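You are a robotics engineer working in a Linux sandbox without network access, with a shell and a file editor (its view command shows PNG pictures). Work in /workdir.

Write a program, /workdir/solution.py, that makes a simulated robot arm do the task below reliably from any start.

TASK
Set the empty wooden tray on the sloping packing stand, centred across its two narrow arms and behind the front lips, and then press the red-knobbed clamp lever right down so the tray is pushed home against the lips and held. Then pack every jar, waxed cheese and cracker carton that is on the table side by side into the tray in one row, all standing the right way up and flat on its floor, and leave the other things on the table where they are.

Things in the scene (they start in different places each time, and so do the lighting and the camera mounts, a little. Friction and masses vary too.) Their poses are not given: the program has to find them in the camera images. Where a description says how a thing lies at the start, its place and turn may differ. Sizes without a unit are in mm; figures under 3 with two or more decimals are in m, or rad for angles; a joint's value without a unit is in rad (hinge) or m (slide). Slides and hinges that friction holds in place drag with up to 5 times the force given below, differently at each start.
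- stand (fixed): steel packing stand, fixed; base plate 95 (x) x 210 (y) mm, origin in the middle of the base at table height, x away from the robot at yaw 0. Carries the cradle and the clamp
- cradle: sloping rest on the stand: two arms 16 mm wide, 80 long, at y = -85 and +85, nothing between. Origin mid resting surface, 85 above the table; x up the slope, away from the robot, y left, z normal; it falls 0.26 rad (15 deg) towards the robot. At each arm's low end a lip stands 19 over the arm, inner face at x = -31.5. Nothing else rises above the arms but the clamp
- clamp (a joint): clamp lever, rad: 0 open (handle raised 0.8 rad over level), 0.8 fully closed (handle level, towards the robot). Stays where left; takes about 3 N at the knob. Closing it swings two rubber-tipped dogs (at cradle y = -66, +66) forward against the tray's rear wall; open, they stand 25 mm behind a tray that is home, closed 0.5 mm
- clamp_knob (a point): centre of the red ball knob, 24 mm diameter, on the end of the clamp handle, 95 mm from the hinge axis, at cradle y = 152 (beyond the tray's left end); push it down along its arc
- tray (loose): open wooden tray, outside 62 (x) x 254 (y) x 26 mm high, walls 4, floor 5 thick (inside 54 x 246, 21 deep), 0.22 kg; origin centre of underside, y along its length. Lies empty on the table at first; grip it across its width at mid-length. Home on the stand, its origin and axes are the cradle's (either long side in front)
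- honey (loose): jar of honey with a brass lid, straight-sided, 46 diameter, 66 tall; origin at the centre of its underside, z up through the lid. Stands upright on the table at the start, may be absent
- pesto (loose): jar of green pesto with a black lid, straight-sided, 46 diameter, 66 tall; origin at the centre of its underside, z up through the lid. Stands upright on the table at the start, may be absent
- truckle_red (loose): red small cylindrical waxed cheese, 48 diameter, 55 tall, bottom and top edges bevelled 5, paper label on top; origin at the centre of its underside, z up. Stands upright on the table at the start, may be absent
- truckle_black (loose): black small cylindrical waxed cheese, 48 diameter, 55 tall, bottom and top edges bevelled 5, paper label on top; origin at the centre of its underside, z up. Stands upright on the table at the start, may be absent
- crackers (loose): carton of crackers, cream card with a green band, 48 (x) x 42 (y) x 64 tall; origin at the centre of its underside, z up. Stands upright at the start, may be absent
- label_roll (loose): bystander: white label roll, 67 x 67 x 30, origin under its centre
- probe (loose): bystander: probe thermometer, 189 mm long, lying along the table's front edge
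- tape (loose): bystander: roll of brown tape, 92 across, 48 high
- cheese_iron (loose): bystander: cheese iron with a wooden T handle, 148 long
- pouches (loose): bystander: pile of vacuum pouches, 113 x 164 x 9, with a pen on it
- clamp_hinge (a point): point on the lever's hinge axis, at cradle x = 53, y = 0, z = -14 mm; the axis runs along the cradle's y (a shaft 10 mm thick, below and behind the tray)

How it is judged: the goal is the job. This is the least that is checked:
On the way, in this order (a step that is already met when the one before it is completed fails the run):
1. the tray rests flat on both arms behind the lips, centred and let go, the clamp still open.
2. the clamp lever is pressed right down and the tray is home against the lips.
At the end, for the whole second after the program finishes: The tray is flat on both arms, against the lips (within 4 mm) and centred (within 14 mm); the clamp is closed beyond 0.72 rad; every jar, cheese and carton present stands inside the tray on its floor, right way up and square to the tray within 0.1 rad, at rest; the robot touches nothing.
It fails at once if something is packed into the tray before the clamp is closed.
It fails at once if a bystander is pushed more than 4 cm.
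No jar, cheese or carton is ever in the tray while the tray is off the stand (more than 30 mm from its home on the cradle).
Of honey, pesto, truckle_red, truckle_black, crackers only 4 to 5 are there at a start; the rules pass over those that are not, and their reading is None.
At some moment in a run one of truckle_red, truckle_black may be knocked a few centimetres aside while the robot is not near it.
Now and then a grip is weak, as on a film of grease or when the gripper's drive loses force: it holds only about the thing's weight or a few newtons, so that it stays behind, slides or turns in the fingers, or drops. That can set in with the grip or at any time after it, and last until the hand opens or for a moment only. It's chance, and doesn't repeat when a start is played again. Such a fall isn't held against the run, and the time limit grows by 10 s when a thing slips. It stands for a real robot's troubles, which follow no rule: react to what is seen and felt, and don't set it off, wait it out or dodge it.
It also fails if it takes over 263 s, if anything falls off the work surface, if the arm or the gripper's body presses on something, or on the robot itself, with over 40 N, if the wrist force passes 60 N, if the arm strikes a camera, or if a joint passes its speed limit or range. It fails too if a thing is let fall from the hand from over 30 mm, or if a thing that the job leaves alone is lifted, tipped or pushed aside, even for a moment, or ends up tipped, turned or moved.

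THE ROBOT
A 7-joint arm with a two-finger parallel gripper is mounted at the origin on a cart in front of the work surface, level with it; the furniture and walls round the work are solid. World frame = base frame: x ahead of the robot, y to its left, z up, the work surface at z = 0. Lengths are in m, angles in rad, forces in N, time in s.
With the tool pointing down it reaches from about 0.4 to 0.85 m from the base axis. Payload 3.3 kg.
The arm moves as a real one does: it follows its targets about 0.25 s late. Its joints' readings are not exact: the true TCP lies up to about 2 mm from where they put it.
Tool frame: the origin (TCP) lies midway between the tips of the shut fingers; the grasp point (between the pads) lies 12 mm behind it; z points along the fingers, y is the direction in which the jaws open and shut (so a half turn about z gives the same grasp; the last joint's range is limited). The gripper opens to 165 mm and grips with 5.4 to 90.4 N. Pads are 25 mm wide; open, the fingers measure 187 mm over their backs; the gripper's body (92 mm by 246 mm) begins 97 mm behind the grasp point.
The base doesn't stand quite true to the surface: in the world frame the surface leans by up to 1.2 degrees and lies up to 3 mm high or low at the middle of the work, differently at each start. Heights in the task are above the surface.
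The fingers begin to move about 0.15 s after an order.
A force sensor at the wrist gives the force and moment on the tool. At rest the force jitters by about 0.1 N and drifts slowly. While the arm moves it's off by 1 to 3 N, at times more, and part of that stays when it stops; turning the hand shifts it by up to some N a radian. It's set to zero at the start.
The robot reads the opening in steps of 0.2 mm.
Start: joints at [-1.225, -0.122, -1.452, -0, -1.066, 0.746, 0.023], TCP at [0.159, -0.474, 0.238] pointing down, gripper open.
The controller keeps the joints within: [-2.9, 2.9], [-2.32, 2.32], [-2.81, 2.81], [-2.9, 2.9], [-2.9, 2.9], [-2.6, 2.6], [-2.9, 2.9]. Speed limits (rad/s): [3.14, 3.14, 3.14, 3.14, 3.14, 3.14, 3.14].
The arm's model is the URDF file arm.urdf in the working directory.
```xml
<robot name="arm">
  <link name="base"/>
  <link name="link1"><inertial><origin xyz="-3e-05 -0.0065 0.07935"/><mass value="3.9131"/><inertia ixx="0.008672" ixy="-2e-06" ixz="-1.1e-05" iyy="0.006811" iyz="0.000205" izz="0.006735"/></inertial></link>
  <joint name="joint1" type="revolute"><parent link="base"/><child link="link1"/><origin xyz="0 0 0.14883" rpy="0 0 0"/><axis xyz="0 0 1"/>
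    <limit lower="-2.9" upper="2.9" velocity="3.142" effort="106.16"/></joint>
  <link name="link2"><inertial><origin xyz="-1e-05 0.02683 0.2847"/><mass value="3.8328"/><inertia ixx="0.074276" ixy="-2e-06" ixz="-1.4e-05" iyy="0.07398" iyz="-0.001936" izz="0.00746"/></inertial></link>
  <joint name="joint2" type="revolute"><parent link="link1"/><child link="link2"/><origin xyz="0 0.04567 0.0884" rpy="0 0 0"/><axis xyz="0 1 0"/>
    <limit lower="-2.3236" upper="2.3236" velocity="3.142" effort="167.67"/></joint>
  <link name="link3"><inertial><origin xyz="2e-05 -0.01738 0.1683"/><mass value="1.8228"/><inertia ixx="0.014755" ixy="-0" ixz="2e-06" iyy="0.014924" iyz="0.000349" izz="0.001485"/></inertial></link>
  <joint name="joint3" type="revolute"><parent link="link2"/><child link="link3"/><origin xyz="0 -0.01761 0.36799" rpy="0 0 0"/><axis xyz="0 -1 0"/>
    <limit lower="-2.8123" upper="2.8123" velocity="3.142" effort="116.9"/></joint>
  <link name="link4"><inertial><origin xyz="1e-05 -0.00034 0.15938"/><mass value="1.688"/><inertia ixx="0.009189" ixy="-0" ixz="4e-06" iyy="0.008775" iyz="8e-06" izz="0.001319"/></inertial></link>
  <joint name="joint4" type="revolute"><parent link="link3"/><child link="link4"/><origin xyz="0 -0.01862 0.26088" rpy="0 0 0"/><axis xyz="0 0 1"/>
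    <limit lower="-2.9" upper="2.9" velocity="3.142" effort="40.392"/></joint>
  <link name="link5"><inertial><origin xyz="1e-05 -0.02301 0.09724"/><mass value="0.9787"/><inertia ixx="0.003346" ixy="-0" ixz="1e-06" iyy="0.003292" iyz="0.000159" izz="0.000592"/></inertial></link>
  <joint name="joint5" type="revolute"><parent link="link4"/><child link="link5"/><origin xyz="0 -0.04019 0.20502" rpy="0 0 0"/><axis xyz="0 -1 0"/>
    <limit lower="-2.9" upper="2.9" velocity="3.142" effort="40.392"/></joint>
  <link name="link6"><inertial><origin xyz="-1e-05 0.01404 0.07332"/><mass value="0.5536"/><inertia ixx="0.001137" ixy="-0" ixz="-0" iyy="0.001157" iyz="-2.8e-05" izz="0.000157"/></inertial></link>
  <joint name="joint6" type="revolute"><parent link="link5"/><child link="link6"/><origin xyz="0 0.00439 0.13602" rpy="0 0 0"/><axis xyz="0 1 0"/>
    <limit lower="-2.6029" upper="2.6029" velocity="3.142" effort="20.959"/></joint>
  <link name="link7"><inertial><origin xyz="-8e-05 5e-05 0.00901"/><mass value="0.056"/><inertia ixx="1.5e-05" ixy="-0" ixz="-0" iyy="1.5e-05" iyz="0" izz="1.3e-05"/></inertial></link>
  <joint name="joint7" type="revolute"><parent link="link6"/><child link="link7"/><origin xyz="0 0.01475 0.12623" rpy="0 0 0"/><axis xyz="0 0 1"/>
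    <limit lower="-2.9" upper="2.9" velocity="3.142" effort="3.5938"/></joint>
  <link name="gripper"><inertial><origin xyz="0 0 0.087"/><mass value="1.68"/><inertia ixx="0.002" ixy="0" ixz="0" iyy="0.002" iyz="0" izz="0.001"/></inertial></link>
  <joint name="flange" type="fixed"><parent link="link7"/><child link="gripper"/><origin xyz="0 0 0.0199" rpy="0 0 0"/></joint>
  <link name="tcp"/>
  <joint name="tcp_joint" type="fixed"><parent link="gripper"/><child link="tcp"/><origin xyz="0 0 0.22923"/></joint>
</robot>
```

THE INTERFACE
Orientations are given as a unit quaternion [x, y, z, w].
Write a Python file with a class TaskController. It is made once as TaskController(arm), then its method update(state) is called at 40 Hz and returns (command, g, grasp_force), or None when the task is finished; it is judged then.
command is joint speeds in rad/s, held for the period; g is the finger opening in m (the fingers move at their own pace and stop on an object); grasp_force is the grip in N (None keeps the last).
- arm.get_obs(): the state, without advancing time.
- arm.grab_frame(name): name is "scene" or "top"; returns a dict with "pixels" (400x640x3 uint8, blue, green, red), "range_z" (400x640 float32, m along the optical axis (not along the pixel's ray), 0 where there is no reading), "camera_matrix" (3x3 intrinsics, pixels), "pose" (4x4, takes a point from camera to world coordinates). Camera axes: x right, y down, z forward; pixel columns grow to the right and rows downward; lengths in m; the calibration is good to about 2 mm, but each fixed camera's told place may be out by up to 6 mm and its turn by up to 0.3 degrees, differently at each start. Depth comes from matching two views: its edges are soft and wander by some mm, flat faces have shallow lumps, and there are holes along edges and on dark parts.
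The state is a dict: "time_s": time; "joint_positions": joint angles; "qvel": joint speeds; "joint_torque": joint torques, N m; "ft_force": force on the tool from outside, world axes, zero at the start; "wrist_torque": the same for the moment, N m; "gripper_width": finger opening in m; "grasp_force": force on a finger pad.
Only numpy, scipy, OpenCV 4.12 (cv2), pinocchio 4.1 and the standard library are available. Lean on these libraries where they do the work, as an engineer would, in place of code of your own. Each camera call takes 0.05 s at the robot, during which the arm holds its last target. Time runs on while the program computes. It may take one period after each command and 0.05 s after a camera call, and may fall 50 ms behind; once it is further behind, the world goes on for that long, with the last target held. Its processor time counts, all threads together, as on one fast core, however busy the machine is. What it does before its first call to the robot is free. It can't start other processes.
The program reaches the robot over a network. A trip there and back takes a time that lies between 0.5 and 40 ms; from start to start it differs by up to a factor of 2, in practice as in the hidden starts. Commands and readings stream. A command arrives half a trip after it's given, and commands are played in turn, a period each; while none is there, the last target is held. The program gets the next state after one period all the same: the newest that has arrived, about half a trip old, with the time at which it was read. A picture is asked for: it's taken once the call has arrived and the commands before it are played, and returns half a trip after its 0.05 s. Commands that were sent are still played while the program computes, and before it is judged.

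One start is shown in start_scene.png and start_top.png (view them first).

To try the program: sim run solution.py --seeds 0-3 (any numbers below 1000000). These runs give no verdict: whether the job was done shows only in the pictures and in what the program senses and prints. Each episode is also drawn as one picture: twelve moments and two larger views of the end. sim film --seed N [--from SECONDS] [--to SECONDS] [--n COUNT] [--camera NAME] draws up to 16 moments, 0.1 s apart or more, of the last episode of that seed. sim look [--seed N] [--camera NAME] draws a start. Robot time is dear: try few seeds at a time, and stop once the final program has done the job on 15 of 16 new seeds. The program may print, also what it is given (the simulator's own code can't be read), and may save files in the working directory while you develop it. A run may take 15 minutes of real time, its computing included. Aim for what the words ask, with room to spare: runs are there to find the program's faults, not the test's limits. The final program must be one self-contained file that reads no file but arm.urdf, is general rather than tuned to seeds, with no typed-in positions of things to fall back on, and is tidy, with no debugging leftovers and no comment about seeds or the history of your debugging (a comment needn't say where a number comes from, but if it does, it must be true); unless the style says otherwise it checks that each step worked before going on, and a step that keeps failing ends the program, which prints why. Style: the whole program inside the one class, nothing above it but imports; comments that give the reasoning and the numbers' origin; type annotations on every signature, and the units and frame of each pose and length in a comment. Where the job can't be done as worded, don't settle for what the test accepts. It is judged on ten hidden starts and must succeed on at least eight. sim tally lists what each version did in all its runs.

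View /workdir/start_scene.png

View /workdir/start_top.png

```bash
cd /workdir; ls -la; sim --help; sim run --help; sim look --help; sim film --help; nproc; python3 -V; python3 -c "import matplotlib"
```

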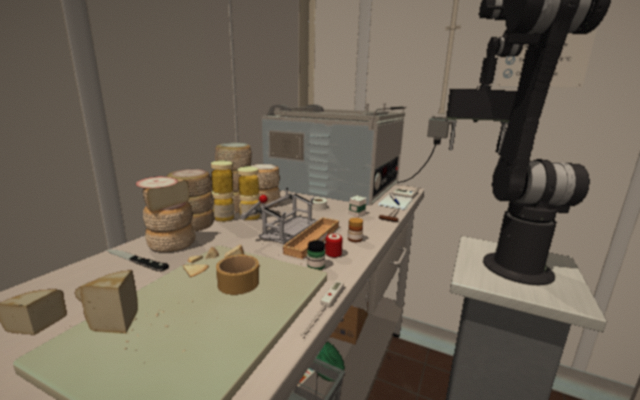

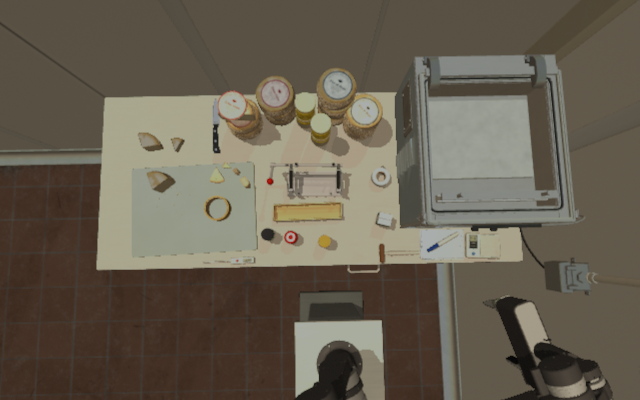

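```text
total 588
drwxr-xr-x  3 agent agent   4096 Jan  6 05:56 .
drwxr-xr-x 23 root  root    4096 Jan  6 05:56 ..
-rw-r--r--  1 agent agent   3474 Jan  1  1970 arm.urdf
drwxr-xr-x  2 agent agent   4096 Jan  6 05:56 pics
-rw-r--r--  1 agent agent 335222 Jan  1  1970 start_scene.png
-rw-r--r--  1 agent agent 249432 Jan  1  1970 start_top.png
usage: sim [-h] {run,look,film,tally} ...

positional arguments:
  {run,look,film,tally}

options:
  -h, --help            show this help message and exit
usage: sim run [-h] [--seeds SEEDS] [--film] program

positional arguments:
  program

options:
  -h, --help     show this help message and exit
  --seeds SEEDS
  --film
usage: sim look [-h] [--seed SEED] [--camera CAMERA]

options:
  -h, --help       show this help message and exit
  --seed SEED
  --camera CAMERA
usage: sim film [-h] [--seed SEED] [--from START] [--to STOP] [--n N]
                [--camera CAMERA]

options:
  -h, --help       show this help message and exit
  --seed SEED
  --from START
  --to STOP
  --n N
  --camera CAMERA
4
Python 3.13.15
Traceback (most recent call last):
  File "<string>", line 1, in <module>
    import matplotlib
ModuleNotFoundError: No module named 'matplotlib'
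```

```bash
cd /workdir; mkdir -p data; cat > cap.py <<'E'
import numpy as np, pickle, time, os
class TaskController:
    def __init__(s, arm):
        s.arm=arm
    def update(s, st):
        d={'st':st}
        for n in ('top','scene'):
            d[n]=[s.arm.grab_frame(n) for _ in range(4)]
        k='%08x'%(int(abs(d['top'][0]['pose'][0,3])*1e9))
        pickle.dump(d,open('/workdir/data/cap_%s.pkl'%k,'wb'))
        print(k, st)
        for n in ('top','scene'): print(d[n][0]['pose'].round(4), d[n][0]['camera_matrix'])
        return None
E
time sim run cap.py --seeds 0-7; ls data pics
```

```text
seed 0: ran (1.72 s)
  peaks (forces smoothed over 0.04 s; joint_speed as a share of its limit): {'wrist_N': 0.01, 'joint_speed': 0.0}
  printed:
    1970bdf4 {'time_s': 0.0, 'joint_positions': array([-1.22305267e+00, -1.20132564e-01, -1.45204768e+00,  3.53697454e-05,
           -1.06712586e+00,  7.48356769e-01,  2.24914586e-02]), 'qvel': array([-0.00214547, -0.00095549, -0.00148295, -0.00014889,  0.0012019 ,
            0.00342776,  0.00030772]), 'joint_torque': array([-1.20878343e-04, -2.21314304e+01,  3.09170742e+01, -1.65413064e+00,
            2.59389202e+00, -4.99582351e-02,  2.53519810e-02]), 'ft_force': array([0., 0., 0.]), 'wrist_torque': array([-0.00165366, -0.00106965, -0.00248737]), 'grasp_force': 0.0, 'gripper_width': 0.165205}
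    [[ 0.0027 -0.9938  0.1114  0.4268]
     [-1.     -0.0016  0.0095  0.0696]
     [-0.0092 -0.1115 -0.9937  1.422 ]
     [ 0.      0.      0.      1.    ]] [[384.19550761   0.         319.17179445]
     [  0.         384.19550761 201.01631948]
     [  0.           0.           1.        ]]
    [[-0.9101 -0.1     0.4022  0.1553]
     [-0.4135  0.2847 -0.8649  0.879 ]
     [-0.028  -0.9534 -0.3004  0.3984]
     [ 0.      0.      0.      1.    ]] [[322.63627958   0.         322.78160476]
     [  0.         322.63627958 197.06882687]
     [  0.           0.           1.        ]]
seed 1: ran (1.72 s)
  peaks (forces smoothed over 0.04 s; joint_speed as a share of its limit): {'wrist_N': 0.06, 'joint_speed': 0.0}
  printed:
    1acb888d {'time_s': 0.0, 'joint_positions': array([-1.22471942e+00, -1.20145084e-01, -1.45447015e+00,  3.99248270e-05,
           -1.06706422e+00,  7.48298440e-01,  2.40799832e-02]), 'qvel': array([-0.00181708,  0.00057032,  0.00204709,  0.00203631,  0.00056608,
            0.00163552,  0.00090208]), 'joint_torque': array([ 2.11531092e+00, -2.22482656e+01,  2.65820702e+01, -1.47781760e+00,
            2.52981106e+00,  1.56554510e-02,  4.51494260e-02]), 'ft_force': array([0., 0., 0.]), 'wrist_torque': array([ 0.00245456, -0.00561593,  0.00166153]), 'grasp_force': 0.0, 'gripper_width': 0.165205}
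    [[-0.0192 -0.9973  0.0708  0.4495]
     [-0.9998  0.0187 -0.0077  0.0762]
     [ 0.0064 -0.0709 -0.9975  1.4166]
     [ 0.      0.      0.      1.    ]] [[384.19550761   0.         319.17179445]
     [  0.         384.19550761 201.01631948]
     [  0.           0.           1.        ]]
    [[-0.8932 -0.1468  0.4249  0.1778]
     [-0.4494  0.2682 -0.8521  0.9022]
     [ 0.0112 -0.9521 -0.3055  0.3946]
     [ 0.      0.      0.      1.    ]] [[322.63627958   0.         322.78160476]
     [  0.         322.63627958 197.06882687]
     [  0.           0.           1.        ]]
seed 2: ran (1.72 s)
  peaks (forces smoothed over 0.04 s; joint_speed as a share of its limit): {'wrist_N': 0.12, 'joint_speed': 0.0}
  printed:
    1846db5c {'time_s': 0.0, 'joint_positions': array([-1.22304153, -0.120131  , -1.45445567,  0.00174955, -1.06715098,
            0.7483746 ,  0.02147559]), 'qvel': array([ 0.00144307,  0.00151432,  0.00029639, -0.00132714,  0.00068686,
            0.00143401,  0.00019177]), 'joint_torque': array([-2.22211736e-01, -2.21002067e+01,  2.65325428e+01, -1.19568025e+00,
            2.60143330e+00, -4.92954711e-02, -4.32252829e-03]), 'ft_force': array([0., 0., 0.]), 'wrist_torque': array([ 0.00061817,  0.00322505, -0.00175648]), 'grasp_force': 0.0, 'gripper_width': 0.165205}
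    [[-0.0293 -0.9933  0.1119  0.4073]
     [-0.9994  0.0313  0.0166  0.0471]
     [-0.02   -0.1114 -0.9936  1.4423]
     [ 0.      0.      0.      1.    ]] [[384.19550761   0.         319.17179445]
     [  0.         384.19550761 201.01631948]
     [  0.           0.           1.        ]]
    [[-0.8989 -0.1326  0.4177  0.1491]
     [-0.4382  0.2848 -0.8525  0.8775]
     [-0.006  -0.9494 -0.3141  0.4043]
     [ 0.      0.      0.      1.    ]] [[322.63627958   0.         322.78160476]
     [  0.         322.63627958 197.06882687]
     [  0.           0.           1.        ]]
seed 3: ran (1.72 s)
  peaks (forces smoothed over 0.04 s; joint_speed as a share of its limit): {'wrist_N': 0.07, 'joint_speed': 0.0}
  printed:
    17ca0c84 {'time_s': 0.0, 'joint_positions': array([-1.22296994e+00, -1.20129236e-01, -1.45448198e+00,  4.15374399e-05,
           -1.06708010e+00,  7.44539297e-01,  2.22909759e-02]), 'qvel': array([-6.77276841e-06,  1.97563304e-03, -1.07903865e-03, -1.64974903e-03,
           -2.46267403e-04, -8.15936338e-04, -2.85097685e-04]), 'joint_torque': array([ -0.54378691, -22.50090729,  26.58143835,  -1.8187243 ,
             2.49834561,   0.05678139,   0.0309509 ]), 'ft_force': array([0., 0., 0.]), 'wrist_torque': array([-0.00163362, -0.00227102, -0.00347279]), 'grasp_force': 0.0, 'gripper_width': 0.165205}
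    [[-0.0123 -0.9933  0.1146  0.3991]
     [-0.9999  0.0134  0.0083  0.0585]
     [-0.0097 -0.1145 -0.9934  1.4331]
     [ 0.      0.      0.      1.    ]] [[384.19550761   0.         319.17179445]
     [  0.         384.19550761 201.01631948]
     [  0.           0.           1.        ]]
    [[-0.8955 -0.1298  0.4258  0.1522]
     [-0.4451  0.2579 -0.8575  0.8925]
     [ 0.0015 -0.9574 -0.2887  0.3937]
     [ 0.      0.      0.      1.    ]] [[322.63627958   0.         322.78160476]
     [  0.         322.63627958 197.06882687]
     [  0.           0.           1.        ]]
seed 4: ran (1.71 s)
  peaks (forces smoothed over 0.04 s; joint_speed as a share of its limit): {'wrist_N': 0.02, 'joint_speed': 0.0}
  printed:
    1a848cb7 {'time_s': 0.0, 'joint_positions': array([-1.22656035, -0.12014733, -1.45204586,  0.00171892, -1.06708708,
            0.74709123,  0.02430283]), 'qvel': array([-4.03910311e-04, -8.95237466e-04, -7.81676533e-04,  2.60070567e-04,
            6.70558378e-04,  1.19315719e-03, -2.54485271e-05]), 'joint_torque': array([ 2.69023846e-01, -2.24191467e+01,  3.08848594e+01, -1.03952022e+00,
            2.50086124e+00,  6.48702820e-02,  2.69423011e-03]), 'ft_force': array([0., 0., 0.]), 'wrist_torque': array([ 0.00645042, -0.00463296,  0.00692702]), 'grasp_force': 0.0, 'gripper_width': 0.165205}
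    [[-0.0327 -0.9942  0.1021  0.4449]
     [-0.9994  0.0316 -0.0123  0.0779]
     [ 0.009  -0.1024 -0.9947  1.4157]
     [ 0.      0.      0.      1.    ]] [[384.19550761   0.         319.17179445]
     [  0.         384.19550761 201.01631948]
     [  0.           0.           1.        ]]
    [[-0.8988 -0.1552  0.41    0.1714]
     [-0.4379  0.2748 -0.856   0.907 ]
     [ 0.0202 -0.9489 -0.315   0.4155]
     [ 0.      0.      0.      1.    ]] [[322.63627958   0.         322.78160476]
     [  0.         322.63627958 197.06882687]
     [  0.           0.           1.        ]]
seed 5: ran (1.72 s)
  peaks (forces smoothed over 0.04 s; joint_speed as a share of its limit): {'wrist_N': 0.04, 'joint_speed': 0.0}
  printed:
    18091a08 {'time_s': 0.0, 'joint_positions': array([-1.22304877, -0.12011846, -1.45204945,  0.00176595, -1.06718502,
            0.7484127 ,  0.02189018]), 'qvel': array([-0.00088122, -0.00181247,  0.00131279, -0.00010365,  0.00124474,
           -0.00223878, -0.00122198]), 'joint_torque': array([ -0.15252199, -22.01125895,  30.92113247,  -1.22721065,
             2.65359789,  -0.09585311,   0.03657868]), 'ft_force': array([0., 0., 0.]), 'wrist_torque': array([-0.00054513,  0.00145915,  0.00233904]), 'grasp_force': 0.0, 'gripper_width': 0.165205}
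    [[-0.0198 -0.9927  0.1192  0.4032]
     [-0.9997  0.0215  0.013   0.0483]
     [-0.0154 -0.1189 -0.9928  1.4404]
     [ 0.      0.      0.      1.    ]] [[384.19550761   0.         319.17179445]
     [  0.         384.19550761 201.01631948]
     [  0.           0.           1.        ]]
    [[-0.8914 -0.1101  0.4396  0.1622]
     [-0.4527  0.2573 -0.8537  0.9042]
     [-0.0191 -0.96   -0.2792  0.4015]
     [ 0.      0.      0.      1.    ]] [[322.63627958   0.         322.78160476]
     [  0.         322.63627958 197.06882687]
     [  0.           0.           1.        ]]
seed 6: ran (1.72 s)
  peaks (forces smoothed over 0.04 s; joint_speed as a share of its limit): {'wrist_N': 0.02, 'joint_speed': 0.0}
  printed:
    19b1d289 {'time_s': 0.0, 'joint_positions': array([-1.22656001, -0.12014413, -1.45204802,  0.00175227, -1.06709752,
            0.74833253,  0.02412989]), 'qvel': array([ 0.00023156, -0.00127121, -0.00029185,  0.00075313, -0.0001275 ,
           -0.00079418,  0.00035405]), 'joint_torque': array([ 2.76512153e-01, -2.21532191e+01,  3.09153499e+01, -1.05684856e+00,
            2.53843574e+00, -1.36110998e-02,  5.55040683e-03]), 'ft_force': array([0., 0., 0.]), 'wrist_torque': array([0.00283782, 0.00103271, 0.0013162 ]), 'grasp_force': 0.0, 'gripper_width': 0.165205}
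    [[ 0.0237 -0.9955  0.0912  0.4311]
     [-0.9997 -0.0231  0.0081  0.0493]
     [-0.006  -0.0914 -0.9958  1.4466]
     [ 0.      0.      0.      1.    ]] [[384.19550761   0.         319.17179445]
     [  0.         384.19550761 201.01631948]
     [  0.           0.           1.        ]]
    [[-0.9039 -0.1202  0.4106  0.1788]
     [-0.4277  0.2774 -0.8603  0.9098]
     [-0.0105 -0.9532 -0.3022  0.4227]
     [ 0.      0.      0.      1.    ]] [[322.63627958   0.         322.78160476]
     [  0.         322.63627958 197.06882687]
     [  0.           0.           1.        ]]
seed 7: ran (1.72 s)
  peaks (forces smoothed over 0.04 s; joint_speed as a share of its limit): {'wrist_N': 0.02, 'joint_speed': 0.0}
  printed:
    18b019ad {'time_s': 0.0, 'joint_positions': array([-1.22300956, -0.12012462, -1.45204929,  0.00183203, -1.06715063,
            0.74837635,  0.02339427]), 'qvel': array([-0.00012199,  0.00011549,  0.00218859, -0.00161494,  0.00021319,
            0.00063437, -0.00079014]), 'joint_torque': array([-3.50667258e-01, -2.21160451e+01,  3.08703912e+01, -1.25564858e+00,
            2.60322033e+00, -9.18686256e-02,  2.75771960e-02]), 'ft_force': array([0., 0., 0.]), 'wrist_torque': array([-0.00346406,  0.00231983,  0.00628456]), 'grasp_force': 0.0, 'gripper_width': 0.165205}
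    [[-0.0159 -0.9945  0.1035  0.4142]
     [-0.9998  0.0148 -0.0111  0.0607]
     [ 0.0095 -0.1036 -0.9946  1.4115]
     [ 0.      0.      0.      1.    ]] [[384.19550761   0.         319.17179445]
     [  0.         384.19550761 201.01631948]
     [  0.           0.           1.        ]]
    [[-0.8917 -0.0991  0.4416  0.1376]
     [-0.4518  0.2538 -0.8553  0.8837]
     [-0.0273 -0.9622 -0.2711  0.3942]
     [ 0.      0.      0.      1.    ]] [[322.63627958   0.         322.78160476]
     [  0.         322.63627958 197.06882687]
     [  0.           0.           1.        ]]
8 run
data:
cap_17ca0c84.pkl
cap_18091a08.pkl
cap_1846db5c.pkl
cap_18b019ad.pkl
cap_1970bdf4.pkl
cap_19b1d289.pkl
cap_1a848cb7.pkl
cap_1acb888d.pkl

pics:

real	1m0.314s
user	0m0.048s
sys	0m0.008s
```

```bash
cd /workdir/data; i=0; for k in 1970bdf4 1acb888d 1846db5c 17ca0c84 1a848cb7 18091a08 19b1d289 18b019ad; do mv cap_$k.pkl s$i.pkl; i=$((i+1)); done; cd ..
cat > v1.py <<'E'
import pickle,numpy as np,cv2
T=[];S=[]
for i in range(8):
    d=pickle.load(open(f'data/s{i}.pkl','rb'))
    im=np.mean([f['pixels'] for f in d['top']],0).astype(np.uint8)
    T.append(cv2.resize(im[120:290,215:425],None,fx=2.4,fy=2.4,interpolation=cv2.INTER_CUBIC))
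    im=np.mean([f['pixels'] for f in d['scene']],0).astype(np.uint8)
    S.append(cv2.resize(im[165:295,215:415],None,fx=4,fy=4,interpolation=cv2.INTER_CUBIC))
cv2.imwrite('pics/t.png',np.vstack([np.hstack(T[:4]),np.hstack(T[4:])]))
cv2.imwrite('pics/s.png',np.vstack([np.hstack(S[i:i+2]) for i in (0,2,4,6)]))
E
python3 v1.py; sim look --seed 0
```

View /workdir/pics/t.png

View /workdir/pics/s.png

```text
picture: /workdir/pics/look_1.png
```

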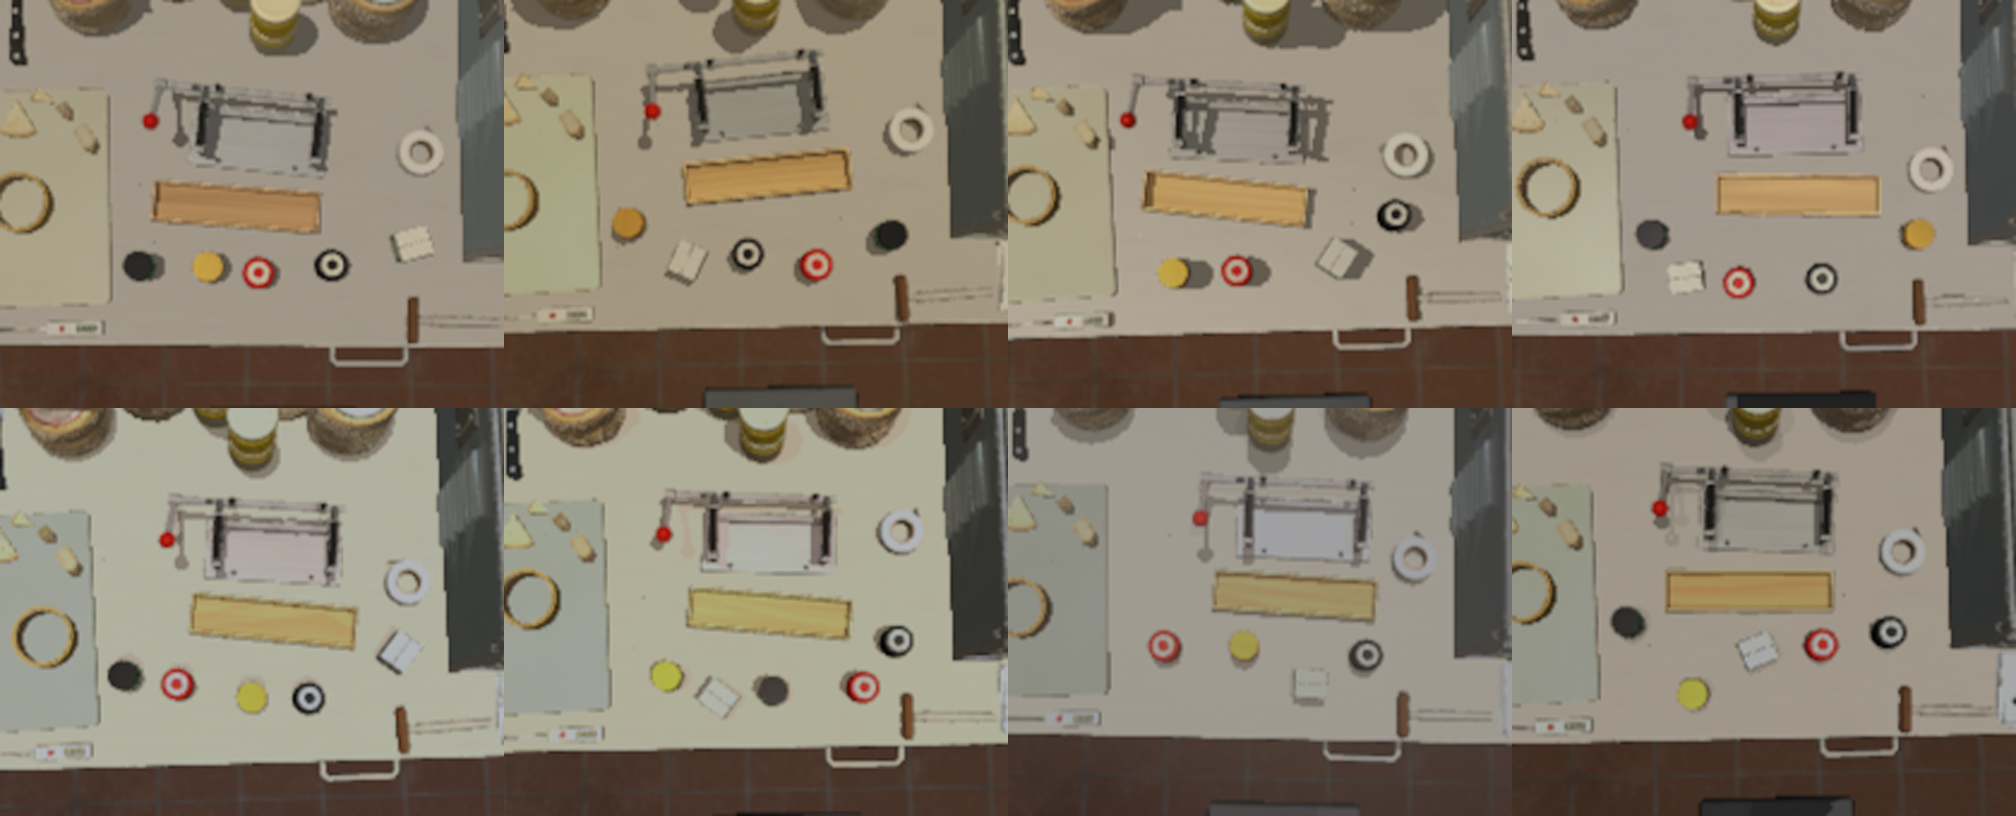

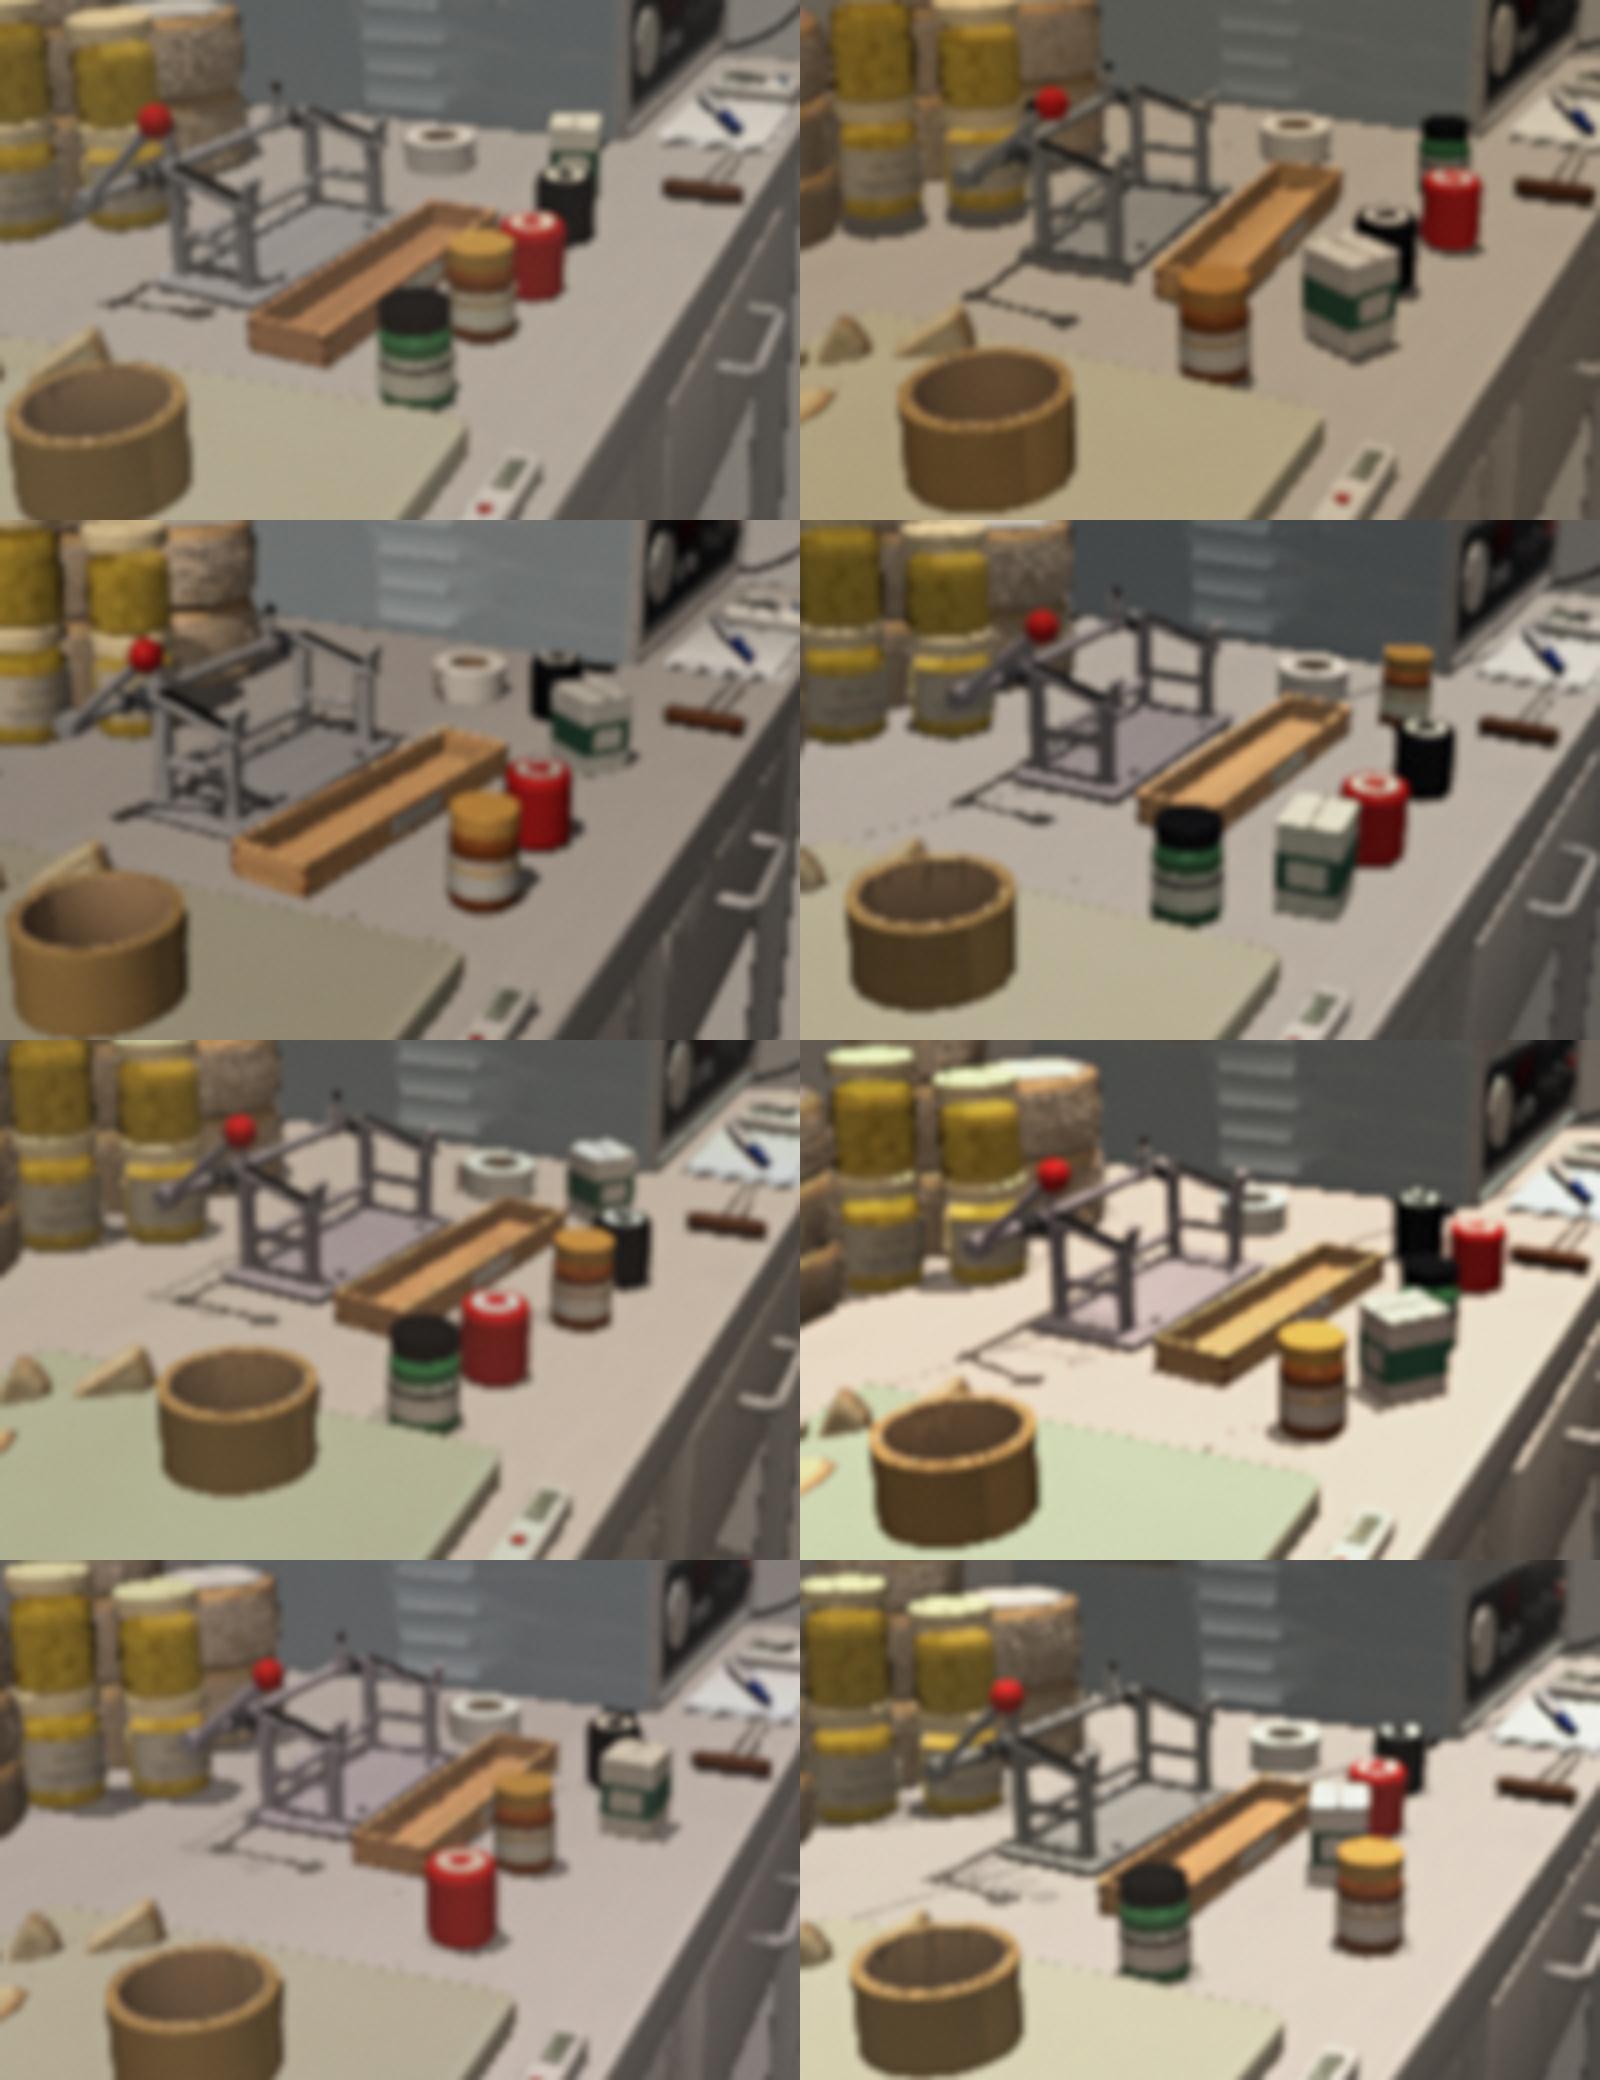

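```bash
cd /workdir; cat > v2.py <<'E'
import pickle,numpy as np,cv2
def cloud(f,z=None):
    z=f['range_z'] if z is None else z
    K=f['camera_matrix'];v,u=np.mgrid[:400,:640]
    p=np.stack([(u-K[0,2])/K[0,0]*z,(v-K[1,2])/K[1,1]*z,z],-1)
    return p@f['pose'][:3,:3].T+f['pose'][:3,3]
def plane(P,ok):
    m=ok&(P[...,0]>.36)&(P[...,0]<.85)&(abs(P[...,1]-.05)<.27)&(abs(P[...,2])<.025)
    Q=P[m];A=np.c_[Q[:,0]-.55,Q[:,1]-.05,np.ones(len(Q))];w=np.ones(len(Q),bool)
    for t in (.01,.006,.004,.004):
        c=np.linalg.lstsq(A[w],Q[w,2],rcond=None)[0];r=Q[:,2]-A@c;w=abs(r)<t
    return c,r[w].std()
if __name__=='__main__':
  T=[];S=[]
  for i in range(8):
    d=pickle.load(open(f'data/s{i}.pkl','rb'))
    for n,L in (('top',T),('scene',S)):
        Z=np.array([f['range_z'] for f in d[n]]);ok=(Z>0).sum(0);z=Z.sum(0)/np.maximum(ok,1)
        P=cloud(d[n][0],z);c,s=plane(P,ok>0)
        I=np.array([f['pixels'] for f in d[n]],float)
        print(i,n,c.round(4),round(s,4),'temporal',np.median(Z.std(0)[ok==4]).round(4),I.std(0).mean().round(2))
        h=P[...,2]-(c[0]*(P[...,0]-.55)+c[1]*(P[...,1]-.05)+c[2])
        im=cv2.applyColorMap(np.clip((h+.01)/.14*255,0,255).astype(np.uint8),cv2.COLORMAP_TURBO);im[ok==0]=0
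        L.append(cv2.resize(im[120:290,215:425] if n=='top' else im[140:310,210:420],None,fx=2.4,fy=2.4,interpolation=cv2.INTER_NEAREST))
  cv2.imwrite('pics/t.png',np.vstack([np.hstack(T[:4]),np.hstack(T[4:]),np.hstack(S[:4])]))
E
python3 v2.py
```

View /workdir/pics/t.png

View /workdir/pics/look_1.png

```text
0 top [-0.0028  0.0105  0.0057] 0.0019 temporal 0.0028 0.29
0 scene [-0.0047  0.0156 -0.    ] 0.0015 temporal 0.0016 0.86
1 top [-0.0169  0.0034 -0.0075] 0.0019 temporal 0.0028 0.31
1 scene [-0.0141 -0.0009 -0.0064] 0.0016 temporal 0.0015 0.87
2 top [0.0056 0.0166 0.0047] 0.0019 temporal 0.0029 0.3
2 scene [ 0.0047  0.017  -0.0097] 0.0015 temporal 0.0015 0.87
3 top [ 0.0181  0.0003 -0.0014] 0.0019 temporal 0.0029 0.3
3 scene [ 0.0225 -0.0028 -0.0021] 0.0017 temporal 0.0015 0.88
4 top [-0.0159 -0.0037 -0.0056] 0.0019 temporal 0.0028 0.3
4 scene [-0.0118 -0.0122  0.0047] 0.0016 temporal 0.0015 0.87
5 top [-0.0029  0.0186 -0.0017] 0.002 temporal 0.0029 0.31
5 scene [ 0.0024  0.0073 -0.0001] 0.0017 temporal 0.0015 0.85
6 top [-0.0143 -0.0007  0.0092] 0.002 temporal 0.0029 0.32
6 scene [-0.0125 -0.0009  0.0055] 0.0016 temporal 0.0016 0.86
7 top [0.0134 0.0163 0.0025] 0.0019 temporal 0.0028 0.33
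7 scene [ 0.0105  0.0142 -0.0022] 0.0016 temporal 0.0015 0.85
```

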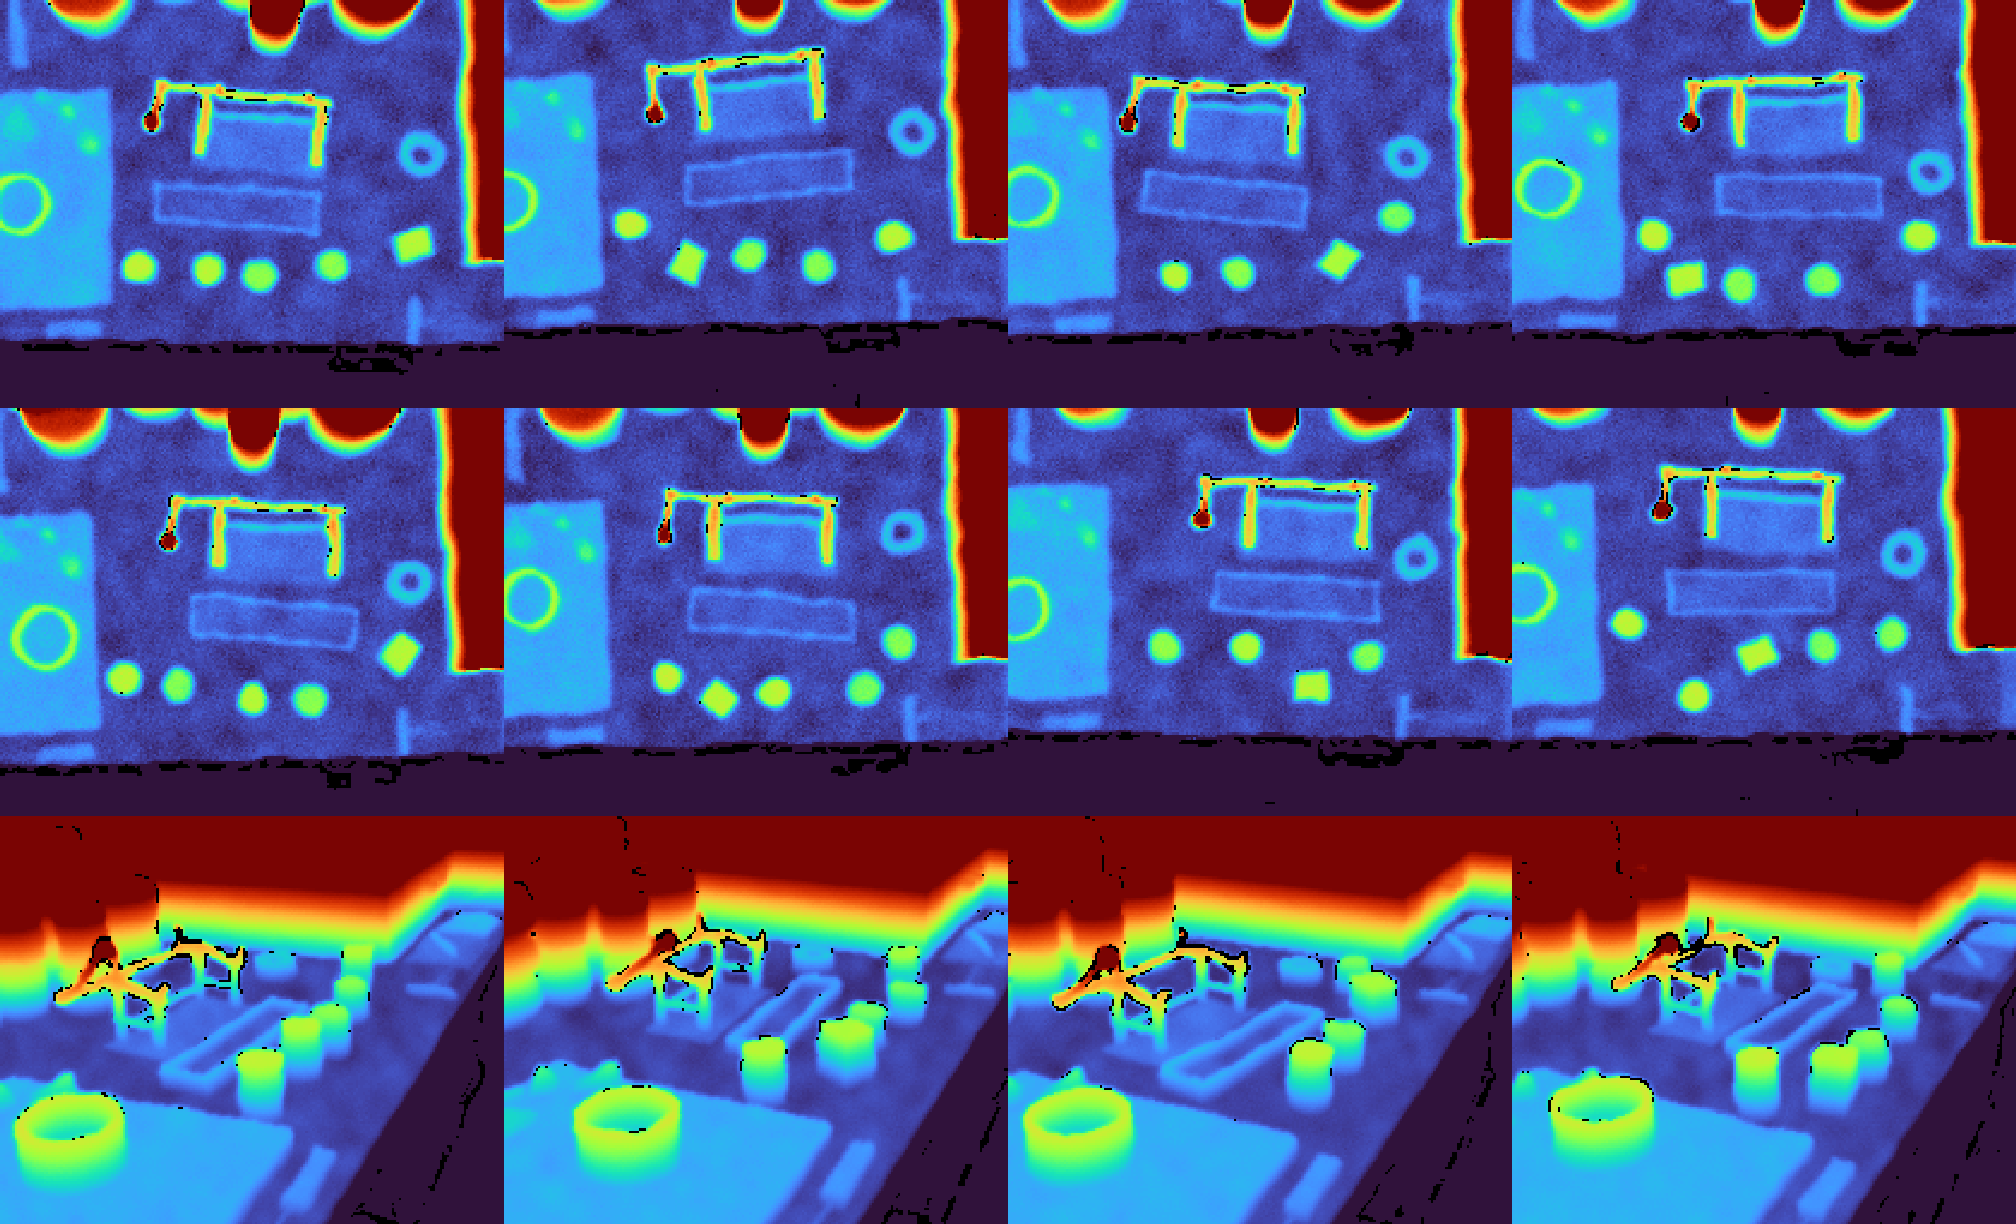

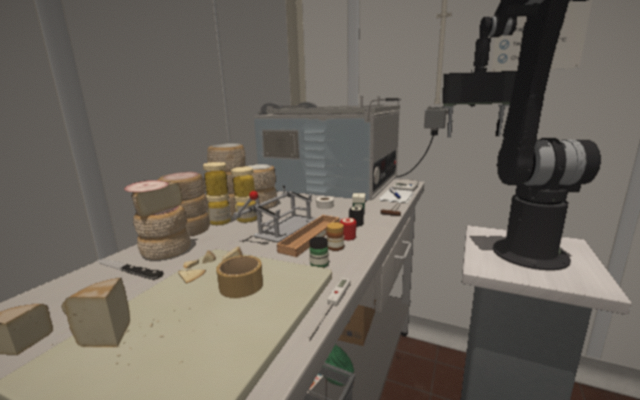

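```bash
cd /workdir; cat > v3.py <<'E'
from v2 import *
def ortho(f,img,c,h,x0,x1,y0,y1,s=.001):
    X,Y=np.meshgrid(np.arange(x1,x0,-s),np.arange(y1,y0,-s),indexing='ij')
    Z=c[0]*(X-.55)+c[1]*(Y-.05)+c[2]+h
    p=(np.stack([X,Y,Z],-1)-f['pose'][:3,3])@f['pose'][:3,:3];K=f['camera_matrix']
    return cv2.remap(img,(p[...,0]/p[...,2]*K[0,0]+K[0,2]).astype('f'),(p[...,1]/p[...,2]*K[1,1]+K[1,2]).astype('f'),cv2.INTER_CUBIC)
if __name__=='__main__':
  T=[]
  for i in range(8):
    d=pickle.load(open(f'data/s{i}.pkl','rb'));f=d['top'][0]
    P=cloud(f);c,s=plane(P,f['range_z']>0)
    Q=P[(f['range_z']>0)]
    m=Q[(Q[:,0]>.36)&(Q[:,0]<.8)&(Q[:,1]<-.15)&(Q[:,1]>-.6)&(Q[:,2]>.1)]
    j=Q[(Q[:,0]>.6)&(Q[:,0]<1.1)&(Q[:,1]>-.15)&(Q[:,1]<.5)&(Q[:,2]>.185)]
    print(i,'machine xmin,ymax,zmax',m[:,0].min(),m[:,1].max(),m[:,2].max(),'stock',j[:,0].min(),j[:,2].max())
    if i<4:T.append(ortho(f,f['pixels'],c,.06,.35,.85,-.27,.35,.0007))
  cv2.imwrite('pics/t.png',np.vstack([np.hstack(T[:2]),np.hstack(T[2:])]))
E
python3 v3.py
```

View /workdir/pics/t.png

```text
0 machine xmin,ymax,zmax 0.465845219014392 -0.22931101708419668 0.3987946913571323 stock 0.815430722411749 0.5437958450249762
1 machine xmin,ymax,zmax 0.46039921767105996 -0.22307976514054312 0.3902901315692471 stock 0.8748146626725068 0.5001838550295151
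2 machine xmin,ymax,zmax 0.4648464412728025 -0.22915973278325755 0.3970698180603611 stock 0.8197535684528696 0.5637562534013578
3 machine xmin,ymax,zmax 0.45730014190083024 -0.23059659599945548 0.39712935707123265 stock 0.8051428275811765 0.5525434347390719
4 machine xmin,ymax,zmax 0.4565274049114632 -0.22498040382573958 0.4011593041837669 stock 0.8695972133711913 0.5608838874200237
5 machine xmin,ymax,zmax 0.4605168918375623 -0.2304921938464479 0.38721133480024794 stock 0.8633243279723908 0.565236476676617
6 machine xmin,ymax,zmax 0.4669678541780642 -0.2294426524695224 0.4043439501054791 stock 0.8030890128687996 0.5367326505877972
7 machine xmin,ymax,zmax 0.4620450967614883 -0.22953626670269772 0.3937898631419987 stock 0.808708268624066 0.5221522830998215
```

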